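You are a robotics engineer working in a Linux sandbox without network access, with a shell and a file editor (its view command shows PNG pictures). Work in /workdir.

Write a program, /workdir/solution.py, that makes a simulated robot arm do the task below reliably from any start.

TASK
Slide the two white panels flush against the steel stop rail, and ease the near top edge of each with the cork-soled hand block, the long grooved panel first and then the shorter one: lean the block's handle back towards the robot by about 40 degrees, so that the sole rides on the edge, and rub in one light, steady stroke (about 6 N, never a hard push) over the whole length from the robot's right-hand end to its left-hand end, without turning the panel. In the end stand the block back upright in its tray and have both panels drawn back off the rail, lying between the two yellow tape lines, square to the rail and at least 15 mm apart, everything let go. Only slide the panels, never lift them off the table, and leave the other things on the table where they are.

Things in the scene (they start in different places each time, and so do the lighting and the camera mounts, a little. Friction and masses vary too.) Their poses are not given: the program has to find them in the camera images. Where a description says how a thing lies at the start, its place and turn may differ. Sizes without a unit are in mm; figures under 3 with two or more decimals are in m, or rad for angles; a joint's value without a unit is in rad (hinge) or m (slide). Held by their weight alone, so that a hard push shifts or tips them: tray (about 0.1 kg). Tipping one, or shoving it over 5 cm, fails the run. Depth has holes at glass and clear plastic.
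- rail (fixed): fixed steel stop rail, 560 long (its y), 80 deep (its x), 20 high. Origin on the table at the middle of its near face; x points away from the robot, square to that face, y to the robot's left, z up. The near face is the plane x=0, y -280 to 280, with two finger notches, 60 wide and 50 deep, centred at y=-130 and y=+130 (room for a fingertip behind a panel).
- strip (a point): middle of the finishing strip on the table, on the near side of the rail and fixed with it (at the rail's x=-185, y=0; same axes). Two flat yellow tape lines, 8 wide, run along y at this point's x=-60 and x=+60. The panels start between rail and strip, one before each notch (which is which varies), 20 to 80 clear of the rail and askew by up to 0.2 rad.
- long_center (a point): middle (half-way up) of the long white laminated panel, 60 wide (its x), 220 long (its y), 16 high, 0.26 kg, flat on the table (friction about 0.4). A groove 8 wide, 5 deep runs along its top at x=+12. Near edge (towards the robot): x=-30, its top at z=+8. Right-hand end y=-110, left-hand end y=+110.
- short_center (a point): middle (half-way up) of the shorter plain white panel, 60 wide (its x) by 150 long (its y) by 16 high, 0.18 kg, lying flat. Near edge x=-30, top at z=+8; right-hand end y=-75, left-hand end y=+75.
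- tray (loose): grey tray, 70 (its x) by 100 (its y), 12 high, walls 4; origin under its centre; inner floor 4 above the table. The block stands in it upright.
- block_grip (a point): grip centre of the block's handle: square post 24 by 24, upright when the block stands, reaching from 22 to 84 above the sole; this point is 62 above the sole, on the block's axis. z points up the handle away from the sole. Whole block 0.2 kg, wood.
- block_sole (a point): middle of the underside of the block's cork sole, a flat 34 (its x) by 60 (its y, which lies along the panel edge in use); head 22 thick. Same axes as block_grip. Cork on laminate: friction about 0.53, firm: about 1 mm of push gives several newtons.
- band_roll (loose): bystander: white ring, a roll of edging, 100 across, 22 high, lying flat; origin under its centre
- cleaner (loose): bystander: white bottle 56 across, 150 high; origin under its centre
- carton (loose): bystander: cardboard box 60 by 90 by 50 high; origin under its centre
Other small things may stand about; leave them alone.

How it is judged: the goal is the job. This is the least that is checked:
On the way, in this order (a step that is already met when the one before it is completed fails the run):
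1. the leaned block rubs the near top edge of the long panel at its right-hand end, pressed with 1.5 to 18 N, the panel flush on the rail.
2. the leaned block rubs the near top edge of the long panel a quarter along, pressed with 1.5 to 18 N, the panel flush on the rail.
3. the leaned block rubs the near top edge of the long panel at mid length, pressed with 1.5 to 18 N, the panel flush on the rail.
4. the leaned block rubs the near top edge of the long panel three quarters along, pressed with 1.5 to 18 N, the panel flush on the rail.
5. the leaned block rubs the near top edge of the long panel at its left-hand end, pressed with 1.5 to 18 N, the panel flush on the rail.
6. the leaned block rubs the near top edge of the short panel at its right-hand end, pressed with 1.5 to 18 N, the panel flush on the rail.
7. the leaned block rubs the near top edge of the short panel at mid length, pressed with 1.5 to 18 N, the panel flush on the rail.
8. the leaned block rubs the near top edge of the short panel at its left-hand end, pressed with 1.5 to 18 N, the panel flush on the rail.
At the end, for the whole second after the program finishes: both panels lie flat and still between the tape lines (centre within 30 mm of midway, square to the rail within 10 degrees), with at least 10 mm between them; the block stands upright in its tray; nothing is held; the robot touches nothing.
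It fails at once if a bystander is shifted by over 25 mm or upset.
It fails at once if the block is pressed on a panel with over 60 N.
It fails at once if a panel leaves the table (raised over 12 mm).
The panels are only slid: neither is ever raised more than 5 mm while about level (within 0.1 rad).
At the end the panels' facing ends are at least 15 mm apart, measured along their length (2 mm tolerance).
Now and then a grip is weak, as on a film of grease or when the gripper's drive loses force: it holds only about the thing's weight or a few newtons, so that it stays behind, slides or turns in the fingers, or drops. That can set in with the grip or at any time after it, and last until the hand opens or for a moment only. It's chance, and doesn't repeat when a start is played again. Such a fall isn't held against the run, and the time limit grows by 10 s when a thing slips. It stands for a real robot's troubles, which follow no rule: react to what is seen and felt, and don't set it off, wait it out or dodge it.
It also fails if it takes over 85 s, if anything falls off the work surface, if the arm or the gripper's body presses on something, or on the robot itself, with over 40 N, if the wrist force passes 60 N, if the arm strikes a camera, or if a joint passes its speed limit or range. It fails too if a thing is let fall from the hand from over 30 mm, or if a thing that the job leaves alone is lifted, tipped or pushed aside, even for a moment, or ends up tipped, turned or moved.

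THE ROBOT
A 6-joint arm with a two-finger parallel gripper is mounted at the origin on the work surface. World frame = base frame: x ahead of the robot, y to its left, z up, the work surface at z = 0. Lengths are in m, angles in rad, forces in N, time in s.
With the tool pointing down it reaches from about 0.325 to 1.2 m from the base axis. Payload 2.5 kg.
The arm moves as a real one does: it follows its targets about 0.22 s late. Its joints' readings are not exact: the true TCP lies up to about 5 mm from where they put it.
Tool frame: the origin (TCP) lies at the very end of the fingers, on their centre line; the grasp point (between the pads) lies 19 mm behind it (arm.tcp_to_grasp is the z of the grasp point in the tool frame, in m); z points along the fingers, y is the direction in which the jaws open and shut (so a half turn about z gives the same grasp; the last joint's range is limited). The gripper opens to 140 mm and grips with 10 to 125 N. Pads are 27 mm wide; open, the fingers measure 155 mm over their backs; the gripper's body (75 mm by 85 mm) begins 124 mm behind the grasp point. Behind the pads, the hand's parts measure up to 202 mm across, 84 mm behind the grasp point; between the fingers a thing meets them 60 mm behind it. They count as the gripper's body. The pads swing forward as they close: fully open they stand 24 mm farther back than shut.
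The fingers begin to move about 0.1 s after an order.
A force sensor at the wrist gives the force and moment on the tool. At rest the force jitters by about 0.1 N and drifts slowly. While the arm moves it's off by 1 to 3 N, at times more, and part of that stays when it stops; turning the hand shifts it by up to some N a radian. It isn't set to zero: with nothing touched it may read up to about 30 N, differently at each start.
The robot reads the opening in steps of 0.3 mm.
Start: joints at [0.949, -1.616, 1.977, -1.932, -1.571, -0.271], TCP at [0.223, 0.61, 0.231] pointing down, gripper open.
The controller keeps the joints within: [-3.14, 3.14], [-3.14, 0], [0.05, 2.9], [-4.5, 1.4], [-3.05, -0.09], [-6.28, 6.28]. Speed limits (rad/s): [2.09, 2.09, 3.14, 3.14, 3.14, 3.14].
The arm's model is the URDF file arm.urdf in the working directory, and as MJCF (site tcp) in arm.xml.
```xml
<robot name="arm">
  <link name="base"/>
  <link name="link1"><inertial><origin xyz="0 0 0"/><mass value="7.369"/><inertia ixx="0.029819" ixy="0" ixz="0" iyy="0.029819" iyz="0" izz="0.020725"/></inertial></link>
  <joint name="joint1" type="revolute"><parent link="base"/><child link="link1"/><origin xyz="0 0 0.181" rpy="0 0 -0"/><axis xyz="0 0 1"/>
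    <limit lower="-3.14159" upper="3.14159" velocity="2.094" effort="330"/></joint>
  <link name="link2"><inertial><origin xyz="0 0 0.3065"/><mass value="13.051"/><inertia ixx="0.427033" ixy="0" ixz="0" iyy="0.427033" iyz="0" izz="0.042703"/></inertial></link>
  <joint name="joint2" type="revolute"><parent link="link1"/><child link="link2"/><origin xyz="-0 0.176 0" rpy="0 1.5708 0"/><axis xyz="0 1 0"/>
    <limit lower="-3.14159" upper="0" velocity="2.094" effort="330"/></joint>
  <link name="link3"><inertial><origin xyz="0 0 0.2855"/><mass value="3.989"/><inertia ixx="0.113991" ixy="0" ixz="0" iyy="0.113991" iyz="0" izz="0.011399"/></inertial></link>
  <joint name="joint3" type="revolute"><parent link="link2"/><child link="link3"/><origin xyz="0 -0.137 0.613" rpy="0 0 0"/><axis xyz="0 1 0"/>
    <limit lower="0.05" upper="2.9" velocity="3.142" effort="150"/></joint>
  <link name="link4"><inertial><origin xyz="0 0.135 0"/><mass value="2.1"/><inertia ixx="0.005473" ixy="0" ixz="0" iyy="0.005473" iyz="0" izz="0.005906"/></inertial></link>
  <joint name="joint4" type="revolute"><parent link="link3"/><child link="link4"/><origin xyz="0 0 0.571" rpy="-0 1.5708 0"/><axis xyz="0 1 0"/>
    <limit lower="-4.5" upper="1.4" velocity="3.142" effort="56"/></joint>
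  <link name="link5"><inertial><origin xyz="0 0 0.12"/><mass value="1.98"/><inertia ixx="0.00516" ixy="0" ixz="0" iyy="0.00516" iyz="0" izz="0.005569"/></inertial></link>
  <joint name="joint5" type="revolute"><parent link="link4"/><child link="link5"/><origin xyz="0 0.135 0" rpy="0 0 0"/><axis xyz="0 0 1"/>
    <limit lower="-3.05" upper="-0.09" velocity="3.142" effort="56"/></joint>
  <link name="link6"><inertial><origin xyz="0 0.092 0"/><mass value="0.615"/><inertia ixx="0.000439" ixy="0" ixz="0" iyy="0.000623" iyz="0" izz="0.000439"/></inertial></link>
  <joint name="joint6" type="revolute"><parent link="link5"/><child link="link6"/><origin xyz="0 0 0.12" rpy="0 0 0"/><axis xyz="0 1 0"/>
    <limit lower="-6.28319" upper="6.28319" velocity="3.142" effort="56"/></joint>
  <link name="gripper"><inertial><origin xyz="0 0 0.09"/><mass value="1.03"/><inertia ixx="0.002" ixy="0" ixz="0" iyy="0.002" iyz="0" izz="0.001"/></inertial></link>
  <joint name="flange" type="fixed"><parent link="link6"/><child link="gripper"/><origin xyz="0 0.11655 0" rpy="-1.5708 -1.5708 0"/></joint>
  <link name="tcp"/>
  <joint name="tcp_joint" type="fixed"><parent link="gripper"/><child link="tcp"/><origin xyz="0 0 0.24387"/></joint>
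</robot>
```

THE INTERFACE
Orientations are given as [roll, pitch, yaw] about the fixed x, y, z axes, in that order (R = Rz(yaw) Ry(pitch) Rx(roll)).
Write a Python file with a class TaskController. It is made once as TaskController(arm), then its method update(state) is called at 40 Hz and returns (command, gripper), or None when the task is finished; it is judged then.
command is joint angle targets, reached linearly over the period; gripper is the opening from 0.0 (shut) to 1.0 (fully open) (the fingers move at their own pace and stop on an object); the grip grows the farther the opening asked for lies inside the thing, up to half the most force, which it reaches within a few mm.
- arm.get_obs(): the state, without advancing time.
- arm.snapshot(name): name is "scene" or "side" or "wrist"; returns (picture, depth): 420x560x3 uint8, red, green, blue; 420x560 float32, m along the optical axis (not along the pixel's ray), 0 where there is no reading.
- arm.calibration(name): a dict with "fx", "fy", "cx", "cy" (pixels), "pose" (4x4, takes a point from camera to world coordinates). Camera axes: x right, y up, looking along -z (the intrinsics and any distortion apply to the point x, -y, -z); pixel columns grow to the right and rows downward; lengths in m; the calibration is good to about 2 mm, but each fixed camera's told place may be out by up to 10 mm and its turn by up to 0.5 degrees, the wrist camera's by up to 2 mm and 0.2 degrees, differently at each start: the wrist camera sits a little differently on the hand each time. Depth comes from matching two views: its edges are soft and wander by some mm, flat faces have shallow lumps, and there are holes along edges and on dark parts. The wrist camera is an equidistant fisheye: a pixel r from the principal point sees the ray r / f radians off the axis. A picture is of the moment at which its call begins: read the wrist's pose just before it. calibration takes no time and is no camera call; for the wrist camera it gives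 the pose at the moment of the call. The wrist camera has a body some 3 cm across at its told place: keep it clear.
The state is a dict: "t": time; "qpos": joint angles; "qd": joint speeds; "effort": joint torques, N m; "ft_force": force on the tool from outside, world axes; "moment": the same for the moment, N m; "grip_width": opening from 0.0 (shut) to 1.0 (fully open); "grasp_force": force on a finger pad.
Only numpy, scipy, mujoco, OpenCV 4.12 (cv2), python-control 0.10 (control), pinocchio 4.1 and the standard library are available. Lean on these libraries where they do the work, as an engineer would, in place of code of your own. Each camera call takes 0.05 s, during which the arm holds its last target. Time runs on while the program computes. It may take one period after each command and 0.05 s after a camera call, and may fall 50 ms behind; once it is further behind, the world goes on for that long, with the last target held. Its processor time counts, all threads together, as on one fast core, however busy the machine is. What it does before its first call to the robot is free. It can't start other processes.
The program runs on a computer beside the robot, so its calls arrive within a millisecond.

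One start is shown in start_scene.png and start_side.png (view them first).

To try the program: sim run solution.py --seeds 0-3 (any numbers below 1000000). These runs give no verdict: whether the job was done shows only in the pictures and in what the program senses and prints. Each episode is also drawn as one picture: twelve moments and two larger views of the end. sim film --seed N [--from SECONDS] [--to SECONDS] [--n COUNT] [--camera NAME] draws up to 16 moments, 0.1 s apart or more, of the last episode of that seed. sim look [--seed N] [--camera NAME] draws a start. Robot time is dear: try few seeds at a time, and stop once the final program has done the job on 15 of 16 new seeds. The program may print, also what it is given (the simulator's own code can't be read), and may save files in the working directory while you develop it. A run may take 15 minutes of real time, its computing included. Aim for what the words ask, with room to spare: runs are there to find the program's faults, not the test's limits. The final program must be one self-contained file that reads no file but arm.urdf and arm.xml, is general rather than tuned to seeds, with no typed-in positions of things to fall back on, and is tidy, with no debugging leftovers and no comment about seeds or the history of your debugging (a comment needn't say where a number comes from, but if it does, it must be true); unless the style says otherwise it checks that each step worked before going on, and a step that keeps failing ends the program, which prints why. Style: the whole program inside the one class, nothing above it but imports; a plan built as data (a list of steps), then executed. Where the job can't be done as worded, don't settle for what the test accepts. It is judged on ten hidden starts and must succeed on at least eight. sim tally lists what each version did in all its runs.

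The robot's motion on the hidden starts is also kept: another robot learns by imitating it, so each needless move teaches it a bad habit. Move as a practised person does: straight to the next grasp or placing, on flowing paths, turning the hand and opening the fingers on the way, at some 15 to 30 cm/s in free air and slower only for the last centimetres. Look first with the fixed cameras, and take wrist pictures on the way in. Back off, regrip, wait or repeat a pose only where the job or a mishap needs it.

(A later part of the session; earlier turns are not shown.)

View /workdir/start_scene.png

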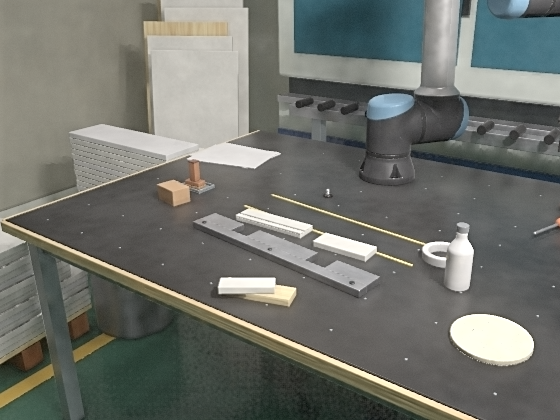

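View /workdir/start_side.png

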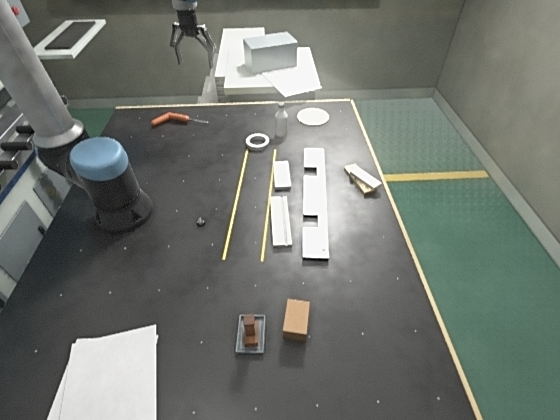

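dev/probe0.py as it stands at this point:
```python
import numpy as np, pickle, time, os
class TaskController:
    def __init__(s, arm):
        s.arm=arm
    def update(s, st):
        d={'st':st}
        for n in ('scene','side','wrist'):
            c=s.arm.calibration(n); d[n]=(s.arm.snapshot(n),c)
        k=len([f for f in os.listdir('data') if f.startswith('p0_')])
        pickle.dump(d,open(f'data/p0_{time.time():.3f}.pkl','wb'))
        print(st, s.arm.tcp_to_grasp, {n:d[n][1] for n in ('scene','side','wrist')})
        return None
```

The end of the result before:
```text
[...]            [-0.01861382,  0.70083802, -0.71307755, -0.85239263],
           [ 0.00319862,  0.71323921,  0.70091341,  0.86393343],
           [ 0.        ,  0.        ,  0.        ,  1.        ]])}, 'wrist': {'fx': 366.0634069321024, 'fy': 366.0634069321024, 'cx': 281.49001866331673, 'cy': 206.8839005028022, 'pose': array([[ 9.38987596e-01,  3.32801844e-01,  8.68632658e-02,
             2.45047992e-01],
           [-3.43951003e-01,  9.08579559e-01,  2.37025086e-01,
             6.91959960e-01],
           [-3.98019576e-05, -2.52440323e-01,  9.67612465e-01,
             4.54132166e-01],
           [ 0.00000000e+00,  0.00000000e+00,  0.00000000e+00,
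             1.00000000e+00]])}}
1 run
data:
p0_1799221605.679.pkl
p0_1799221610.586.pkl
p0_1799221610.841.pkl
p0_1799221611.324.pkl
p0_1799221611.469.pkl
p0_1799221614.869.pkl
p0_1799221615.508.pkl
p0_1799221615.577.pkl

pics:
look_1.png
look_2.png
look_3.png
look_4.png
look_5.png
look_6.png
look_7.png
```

```bash
cd /workdir; cat > dev/v0.py <<'E'
import numpy as np, pickle, glob, cv2, matplotlib; matplotlib.use('Agg'); import matplotlib.pyplot as plt
def cloud(d,c):
    v,u=np.mgrid[:420,:560]
    x=(u-c['cx'])/c['fx'];y=(v-c['cy'])/c['fy']
    P=np.stack([x*d,-y*d,-d],-1)
    return P@c['pose'][:3,:3].T+c['pose'][:3,3]
fs=sorted(glob.glob('data/p0*'))
fig,ax=plt.subplots(4,4,figsize=(20,20))
for i,f in enumerate(fs[:4]):
    D=pickle.load(open(f,'rb'))
    for j,n in enumerate(('scene','side')):
        (im,d),c=D[n]
        P=cloud(d,c); m=(d>0)&(P[...,2]<.2)&(P[...,2]>-.05)
        p=P[m]; o=np.argsort(p[:,2])
        ax[i,2*j].scatter(p[o,0],p[o,1],c=p[o,2],s=4,vmin=-.015,vmax=.04,cmap='turbo')
        ax[i,2*j+1].scatter(p[o,0],p[o,1],c=im[m][o]/255,s=4)
        for a in ax[i,2*j:2*j+2]: a.set_xlim(.2,1.2);a.set_ylim(-.65,.65);a.set_aspect(1)
plt.tight_layout();plt.savefig('m.png',dpi=90)
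E
python3 dev/v0.py
```

View /workdir/m.png

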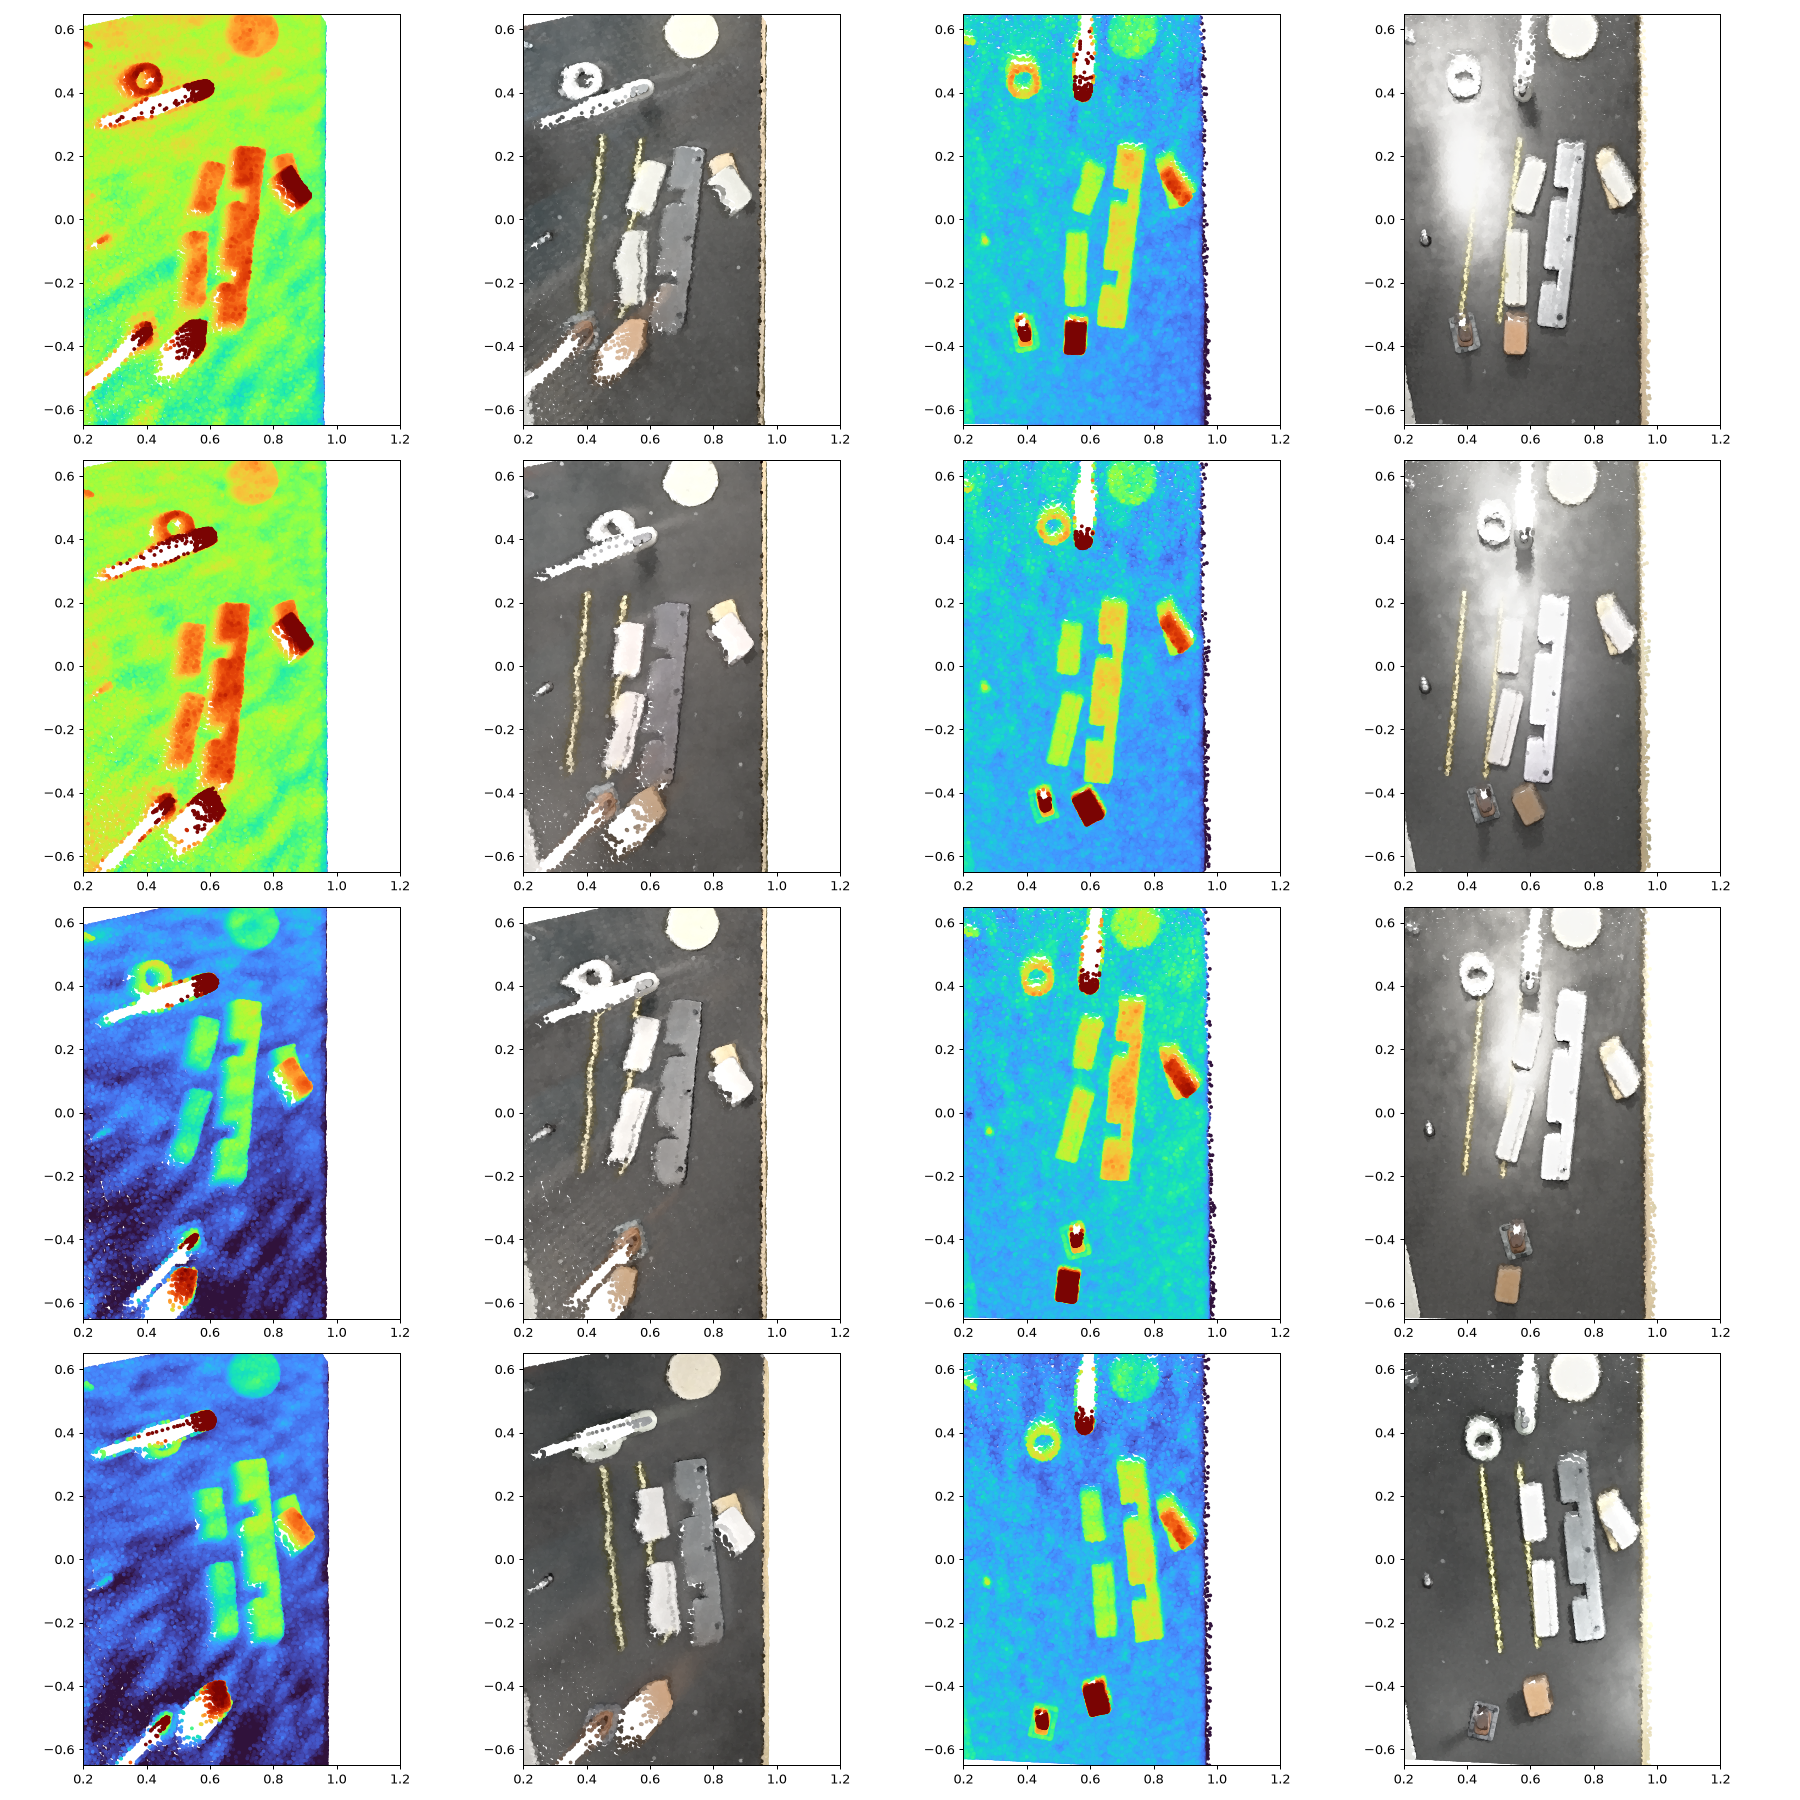

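```bash
cd /workdir; cat > dev/k.py <<'E'
import numpy as np, pinocchio as pin, pickle, glob
from scipy.spatial.transform import Rotation as Rot
m=pin.buildModelFromUrdf('arm.urdf');d=m.createData();f=m.getFrameId('tcp')
q0=np.array([0.949,-1.616,1.977,-1.932,-1.571,-0.271])
def fk(q):
    pin.framesForwardKinematics(m,d,q);return d.oMf[f].copy()
np.set_printoptions(precision=3,suppress=True,linewidth=150)
print(fk(q0))
D=pickle.load(open(sorted(glob.glob('data/p0*'))[0],'rb'))
print(np.linalg.inv(fk(D['st']['qpos']).homogeneous)@D['wrist'][1]['pose'])
def ik(p,R,q):
    for i in range(200):
        T=fk(q);e=np.r_[p-T.translation,pin.log3(R@T.rotation.T)]
        J=pin.computeFrameJacobian(m,d,q,f,pin.LOCAL_WORLD_ALIGNED)
        dq=np.linalg.solve(J.T@J+1e-5*np.eye(6),J.T@e);q=q+dq*min(1,.1/max(abs(dq).max(),1e-9))
    return q,np.linalg.norm(e)
R0=np.array([[0,1,0],[1,0,0],[0,0,-1.]])
if fk(q0).rotation[0,1]<0:R0=R0@np.diag([-1,-1,1])
for lean in (40,20):
  for x in (.55,.6,.68):
    for y in (-.3,-.15,0,.15,.3):
        R=Rot.from_euler('y',-lean,degrees=True).as_matrix()@R0
        p=np.array([x,y,.016])-R[:,2]*.043
        q,e=ik(p,R,q0.copy());print(lean,x,y,q,round(e,4),d.oMi[4].translation,d.oMi[5].translation)
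E
python3 dev/k.py
```

```text
  R =
   0.343642    0.939101 0.000283362
   0.939101   -0.343642 3.96798e-05
0.000134638 0.000252469          -1
  p = 0.223601 0.610606 0.231293

[[-0.     0.968  0.252  0.084]
 [ 1.     0.     0.    -0.008]
 [ 0.     0.252 -0.968 -0.223]
 [ 0.     0.     0.     1.   ]]
40 0.55 -0.3 [-1.231 -1.586  2.657 -2.915 -0.92  -2.709] 0.0 [ 0.125 -0.236  0.293] [ 0.252 -0.191  0.293]
40 0.55 -0.15 [-1.037 -1.721  2.822 -3.075 -0.984 -2.485] 0.0 [ 0.118 -0.124  0.278] [ 0.235 -0.055  0.278]
40 0.55 0 [-0.642 -1.696  2.891 -3.357 -1.176 -2.091] 0.0 [ 0.13  -0.049  0.258] [0.211 0.06  0.258]
40 0.55 0.15 [-0.085 -1.543  2.815 -3.539 -1.517 -1.636] 0.0 [0.188 0.023 0.248] [0.199 0.158 0.248]
40 0.55 0.3 [ 0.372 -1.425  2.645 -3.455 -1.806 -1.281] 0.0 [0.252 0.14  0.251] [0.203 0.266 0.251]
40 0.6 -0.3 [-1.115 -1.494  2.593 -3.024 -0.955 -2.573] 0.0 [ 0.17  -0.258  0.283] [ 0.291 -0.199  0.283]
40 0.6 -0.15 [-0.901 -1.576  2.74  -3.215 -1.043 -2.34 ] 0.0 [ 0.169 -0.15   0.27 ] [ 0.275 -0.067  0.27 ]
40 0.6 0 [-0.536 -1.559  2.794 -3.431 -1.236 -1.998] 0.0 [ 0.188 -0.066  0.255] [0.257 0.05  0.255]
40 0.6 0.15 [-0.072 -1.472  2.728 -3.524 -1.525 -1.626] 0.0 [0.239 0.022 0.248] [0.249 0.157 0.248]
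40 0.6 0.3 [ 0.329 -1.377  2.576 -3.442 -1.78  -1.315] 0.0 [0.295 0.142 0.25 ] [0.252 0.27  0.25 ]
40 0.68 -0.3 [-0.963 -1.374  2.475 -3.118 -1.015 -2.404] 0.0 [ 0.248 -0.288  0.273] [ 0.359 -0.211  0.273]
40 0.68 -0.15 [-0.743 -1.429  2.599 -3.295 -1.121 -2.184] 0.0 [ 0.254 -0.18   0.262] [ 0.345 -0.081  0.262]
40 0.68 0 [-0.426 -1.425  2.641 -3.439 -1.302 -1.906] 0.0 [ 0.278 -0.083  0.252] [0.334 0.039 0.252]
40 0.68 0.15 [-0.058 -1.376  2.588 -3.479 -1.534 -1.615] 0.0 [0.321 0.021 0.248] [0.329 0.155 0.248]
40 0.68 0.3 [ 0.276 -1.302  2.457 -3.405 -1.747 -1.357] 0.0 [0.368 0.145 0.25 ] [0.331 0.275 0.25 ]
20 0.55 -0.3 [-0.978 -1.608  2.441 -2.604 -1.283 -2.519] 0.0 [ 0.234 -0.278  0.371] [ 0.346 -0.202  0.371]
20 0.55 -0.15 [-0.757 -1.732  2.563 -2.66  -1.334 -2.297] 0.0 [ 0.235 -0.168  0.364] [ 0.328 -0.07   0.364]
20 0.55 0 [-0.436 -1.773  2.61  -2.727 -1.426 -1.983] 0.0 [ 0.252 -0.074  0.357] [0.309 0.048 0.357]
20 0.55 0.15 [-0.059 -1.703  2.568 -2.784 -1.551 -1.626] 0.0 [0.291 0.022 0.354] [0.299 0.157 0.354]
20 0.55 0.3 [ 0.281 -1.571  2.446 -2.783 -1.666 -1.306] 0.0 [0.341 0.139 0.355] [0.303 0.269 0.355]
20 0.6 -0.3 [-0.897 -1.531  2.371 -2.634 -1.3   -2.438] 0.0 [ 0.284 -0.293  0.369] [ 0.389 -0.209  0.369]
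20 0.6 -0.15 [-0.68  -1.631  2.485 -2.7   -1.354 -2.221] 0.0 [ 0.287 -0.182  0.362] [ 0.372 -0.077  0.362]
20 0.6 0 [-0.386 -1.662  2.527 -2.761 -1.442 -1.936] 0.0 [ 0.306 -0.082  0.357] [0.357 0.043 0.357]
20 0.6 0.15 [-0.052 -1.61   2.488 -2.798 -1.553 -1.62 ] 0.0 [0.342 0.021 0.354] [0.349 0.156 0.354]
20 0.6 0.3 [ 0.255 -1.502  2.374 -2.782 -1.657 -1.331] 0.0 [0.386 0.141 0.355] [0.352 0.272 0.355]
20 0.68 -0.3 [-0.79  -1.418  2.249 -2.652 -1.325 -2.33 ] 0.0 [ 0.364 -0.312  0.365] [ 0.46  -0.217  0.365]
20 0.68 -0.15 [-0.585 -1.495  2.353 -2.724 -1.381 -2.127] 0.0 [ 0.372 -0.199  0.36 ] [ 0.446 -0.087  0.36 ]
20 0.68 0 [-0.327 -1.518  2.39  -2.775 -1.461 -1.879] 0.0 [ 0.391 -0.091  0.356] [0.435 0.036 0.356]
20 0.68 0.15 [-0.045 -1.481  2.354 -2.792 -1.556 -1.613] 0.0 [0.423 0.02  0.354] [0.429 0.155 0.354]
20 0.68 0.3 [ 0.221 -1.398  2.25  -2.764 -1.646 -1.363] 0.0 [0.461 0.144 0.355] [0.432 0.275 0.355]
```

```bash
cd /workdir; sim run dev/probe0.py --seeds 8-19 >/dev/null; cat > dev/c0.py <<'E'
import numpy as np, pickle, glob, cv2,time
def cloud(d,c):
    v,u=np.mgrid[:420,:560]
    x=(u-c['cx'])/c['fx'];y=(v-c['cy'])/c['fy']
    P=np.stack([x*d,-y*d,-d],-1)
    return P@c['pose'][:3,:3].T+c['pose'][:3,3]
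out=[]
for f in sorted(glob.glob('data/p0*')):
    D=pickle.load(open(f,'rb'));(im,d),c=D['side'];P=cloud(d,c)
    m=(d>0)&(P[...,0]>.2)&(P[...,0]<.93)&(abs(P[...,1])<.68)&(abs(P[...,2])<.2)
    p=P[m];A=np.c_[np.ones(len(p)),p[:,:2]];w=abs(p[:,2])<.03
    for t in (.01,.005,.003,.003):
        k=np.linalg.lstsq(A[w],p[w,2],rcond=None)[0];h=p[:,2]-A@k;w=abs(h)<t
    g=((p[:,:2]-[.2,-.68])/.005).astype(int);H=np.zeros((147,273),np.float32);np.maximum.at(H,(g[:,0],g[:,1]),h.astype(np.float32))
    H=cv2.morphologyEx(H,cv2.MORPH_CLOSE,np.ones((2,2)))
    n,l,st,_=cv2.connectedComponentsWithStats(((H>.014)&(H<.027)).astype(np.uint8))
    i=1+st[1:,4].argmax();r=cv2.minAreaRect(np.argwhere(l==i).astype(np.float32)*.005+np.float32([.2,-.68]))
    print(np.round(k,4),np.round(r[0],3),np.round(r[1],3),round(r[2],1),h[w].std().round(4))
    out.append(cv2.applyColorMap(np.clip(H/.09*255,0,255).astype(np.uint8),cv2.COLORMAP_TURBO)[::-1,::-1])
cv2.imwrite('m.png',cv2.resize(np.vstack([np.hstack(out[i:i+4]) for i in range(0,20,4)]),None,fx=1.6,fy=1.6))
E
python3 dev/c0.py
```

View /workdir/m.png

```text
[ 0.0009 -0.0076  0.0036] [ 0.702 -0.051] [0.572 0.087] 83.1 0.0015
[-0.0009 -0.0049  0.0039] [ 0.653 -0.079] [0.571 0.086] 84.2 0.0015
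[-0.0055  0.0064  0.003 ] [0.706 0.072] [0.564 0.085] 84.5 0.0015
[-0.003  -0.0039 -0.0017] [0.76 0.03] [0.086 0.567] 5.9 0.0015
[-0.0124  0.002  -0.0086] [0.709 0.033] [0.084 0.565] 0.9 0.0015
[0.002  0.0018 0.004 ] [ 0.697 -0.043] [0.565 0.085] 87.0 0.0015
[-0.002   0.0063 -0.0016] [ 0.672 -0.021] [0.571 0.085] 88.3 0.0015
[ 0.0003 -0.0004  0.0001] [0.677 0.115] [0.577 0.085] 86.8 0.0015
[-0.0017 -0.003  -0.0043] [0.672 0.08 ] [0.084 0.565] 3.8 0.0015
[ 0.0002 -0.0039  0.0067] [ 0.745 -0.046] [0.087 0.563] 4.0 0.0015
[ 0.0119 -0.0001  0.0019] [0.656 0.038] [0.57  0.084] 83.9 0.0015
[ 0.0055 -0.004   0.0054] [0.716 0.109] [0.571 0.085] 85.0 0.0015
[ 0.0083 -0.0073  0.0001] [0.706 0.077] [0.566 0.085] 86.9 0.0015
[ 0.0004 -0.001  -0.0018] [0.712 0.04 ] [0.568 0.088] 86.0 0.0015
[-0.0026 -0.0033 -0.0004] [ 0.696 -0.018] [0.567 0.084] 83.7 0.0015
[-0.0075  0.0025 -0.0028] [0.726 0.092] [0.087 0.57 ] 3.7 0.0015
[-0.0012  0.0057 -0.002 ] [ 0.738 -0.01 ] [0.563 0.084] 88.1 0.0015
[-0.0013  0.0002 -0.0037] [0.645 0.007] [0.566 0.084] 88.4 0.0015
[-0.003   0.0028 -0.0001] [ 0.681 -0.088] [0.563 0.086] 84.2 0.0015
[0.0051 0.0008 0.0064] [0.722 0.073] [0.579 0.085] 84.3 0.0015
```

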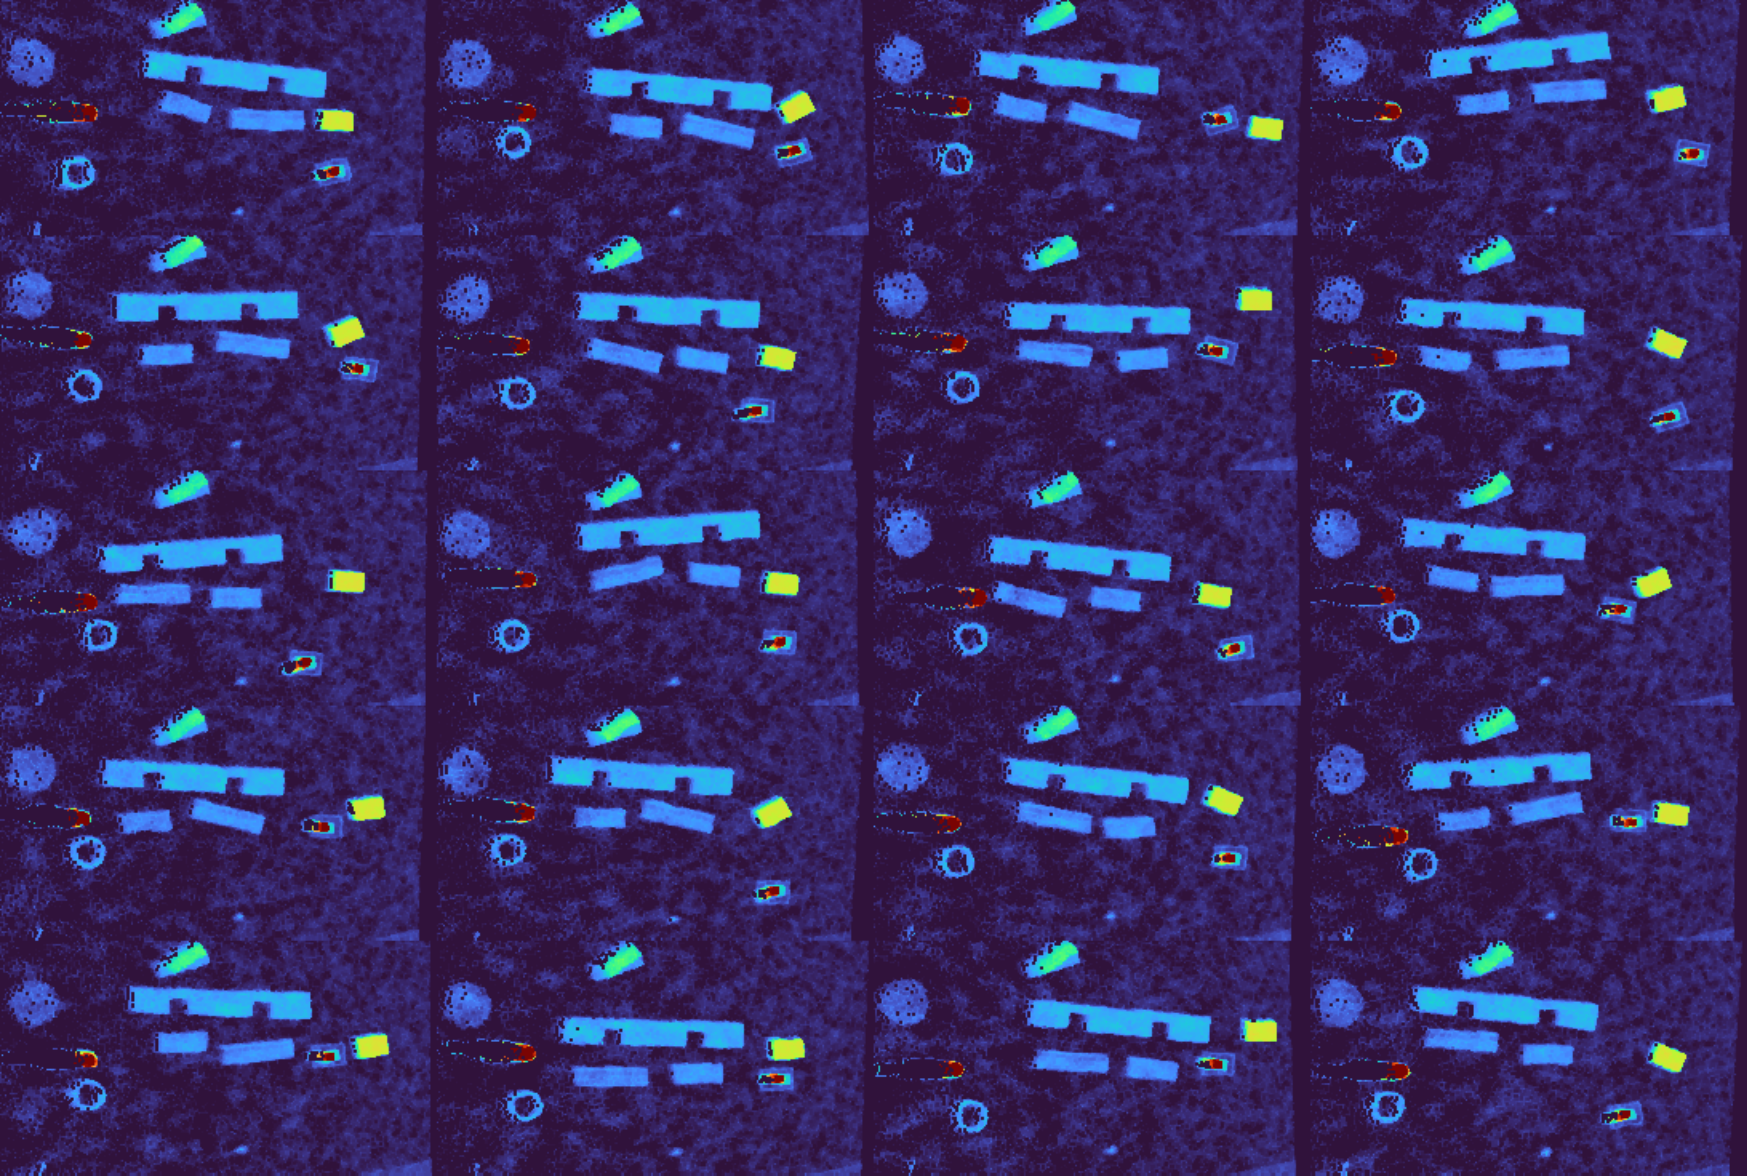

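```bash
cd /workdir; cat > dev/probe1.py <<'E'
import numpy as np, pickle, time, pinocchio as pin, cv2
class TaskController:
    def __init__(s, arm):
        s.m=pin.buildModelFromUrdf('arm.urdf');s.d=s.m.createData();s.f=s.m.getFrameId('tcp')
        s.arm=arm;s.log=[];s.pics=[];s.g=None
    def fk(s,q):
        pin.framesForwardKinematics(s.m,s.d,q);return s.d.oMf[s.f].copy()
    def ik(s,x):
        R=pin.rpy.rpyToMatrix(np.pi,0,x[3])@pin.rpy.rpyToMatrix(0,x[4],0);q=s.q
        for i in range(3):
            T=s.fk(q);e=np.r_[x[:3]-T.translation,pin.log3(R@T.rotation.T)]
            J=pin.computeFrameJacobian(s.m,s.d,q,s.f,pin.LOCAL_WORLD_ALIGNED);q=q+np.linalg.solve(J,e)
        s.q=q;return q
    def snap(s,n):
        c=s.arm.calibration(n);st=s.arm.get_obs();p=s.arm.snapshot(n);s.pics.append((n,p,c,st));return p,c
    def go(s,x,T,snaps=()):
        a=s.x.copy();n=int(T*40);x=np.array(x,float)
        for i in range(1,n+1):
            u=i/n;s.x=a+(x-a)*u**3*(10-15*u+6*u*u)
            if i in [int(k*n) for k in snaps]:s.snap('wrist')
            yield
    def run(s):
        (im,d),c=s.snap('side');s.snap('scene')
        v,u=np.mgrid[:420,:560];P=np.stack([(u-c['cx'])/c['fx']*d,-(v-c['cy'])/c['fy']*d,-d],-1)@c['pose'][:3,:3].T+c['pose'][:3,3]
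        p=P[(d>0)&(P[...,2]>.07)&(P[...,2]<.1)&(P[...,1]<-.25)&(P[...,1]>-.65)&(P[...,0]>.3)&(P[...,0]<.8)]
        b=np.median(p,0);print(b)
        yield from s.go([.5,.2,.2,1.57,0,.7],2.5,(.7,.85))
        yield from s.go([.56,.1,.12,1.57,0,.65],1.2,(.5,));yield from s.go(s.x,.5);s.snap('wrist')
        yield from s.go([.56,.1,.06,1.57,0,.65],.8);yield from s.go(s.x,.5);s.snap('wrist')
        yield from s.go([.56,.1,.14,1.57,0,.65],.8)
        yield from s.go([b[0]+.03,b[1],.16,0,-.35,.45],3,(.3,.7,.85));yield from s.go(s.x,.5);s.snap('wrist')
        yield from s.go([b[0]+.02,b[1],.11,0,-.35,.45],.8);yield from s.go(s.x,.5);s.snap('wrist')
        yield from s.go([.58,-.15,.13,0,.35,.17],2);yield from s.go(s.x,.5);s.snap('wrist')
        yield from s.go([.58,.1,.13,0,.35,.17],4);yield from s.go(s.x,.8)
    def update(s, st):
        if s.g is None:
            s.q=st['qpos'].copy();T=s.fk(s.q);s.x=np.r_[T.translation,np.arctan2(T.rotation[1,0],T.rotation[0,0]),0,1];s.g=s.run()
        try: next(s.g)
        except StopIteration:
            pickle.dump((s.log,s.pics),open(f'data/p1_{time.time():.3f}.pkl','wb'));return None
        s.log.append((st,s.x.copy(),s.fk(st['qpos']).translation.copy()))
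        return s.ik(s.x),s.x[5]
E
sim run dev/probe1.py --seeds 0-1
cat > dev/v1.py <<'E'
import numpy as np, pickle, glob, cv2, matplotlib; matplotlib.use('Agg'); import matplotlib.pyplot as plt
log,pics=pickle.load(open(sorted(glob.glob('data/p1*'))[0],'rb'))
o=[]
for n,(im,d),c,st in pics[2:]:
    v,u=np.mgrid[:420,:560];x=(u-c['cx'])/c['fx'];y=(v-c['cy'])/c['fy'];r=np.hypot(x,y)+1e-9;k=np.tan(r)/r
    P=np.stack([x*k*d,-y*k*d,-d],-1)@c['pose'][:3,:3].T+c['pose'][:3,3]
    z=P[...,2];z=np.where(z<.025,(z+.01)/.035*.6,.6+(z-.025)/.08*.4)
    h=cv2.applyColorMap(np.clip(z*255,0,255).astype(np.uint8),cv2.COLORMAP_TURBO);h[d==0]=0
    o.append(np.hstack([im[...,::-1],h]))
o=[o[i] for i in (1,3,4,5,7,8,9,10)]
cv2.imwrite('m.png',np.vstack([np.hstack(o[i:i+2]) for i in range(0,8,2)]))
t=np.array([l[0]['t'] for l in log]);fig,a=plt.subplots(4,1,figsize=(16,14))
a[0].plot(t,[l[1][:3] for l in log],'--');a[0].plot(t,[l[2] for l in log])
F=np.array([l[0]['ft_force'] for l in log]);a[1].plot(t,F-F[0]);a[1].grid()
M=np.array([l[0]['moment'] for l in log]);a[2].plot(t,M-M[0])
X=np.array([l[1][:3] for l in log]);Y=np.array([l[2] for l in log])
a[3].plot(t,1000*(Y-np.array([np.interp(t-.22,t,X[:,i]) for i in range(3)]).T));a[3].grid()
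plt.tight_layout();plt.savefig('p.png',dpi=90)
E
python3 dev/v1.py
```

View /workdir/m.png

View /workdir/p.png

```text
seed 0: ran (20.35 s)
  peaks (forces smoothed over 0.04 s; joint_speed as a share of its limit): {'wrist_N': 1.63, 'joint_speed': 0.34}
  printed:
    [ 0.39425595 -0.37060611  0.08753344]
seed 1: ran (20.35 s)
  peaks (forces smoothed over 0.04 s; joint_speed as a share of its limit): {'wrist_N': 1.75, 'joint_speed': 0.34}
  printed:
    [ 0.45029798 -0.52117244  0.0879083 ]
seed 0 drawn, picture: /workdir/pics/film_22_0.png
seed 1 drawn, picture: /workdir/pics/film_22_1.png
2 run
```

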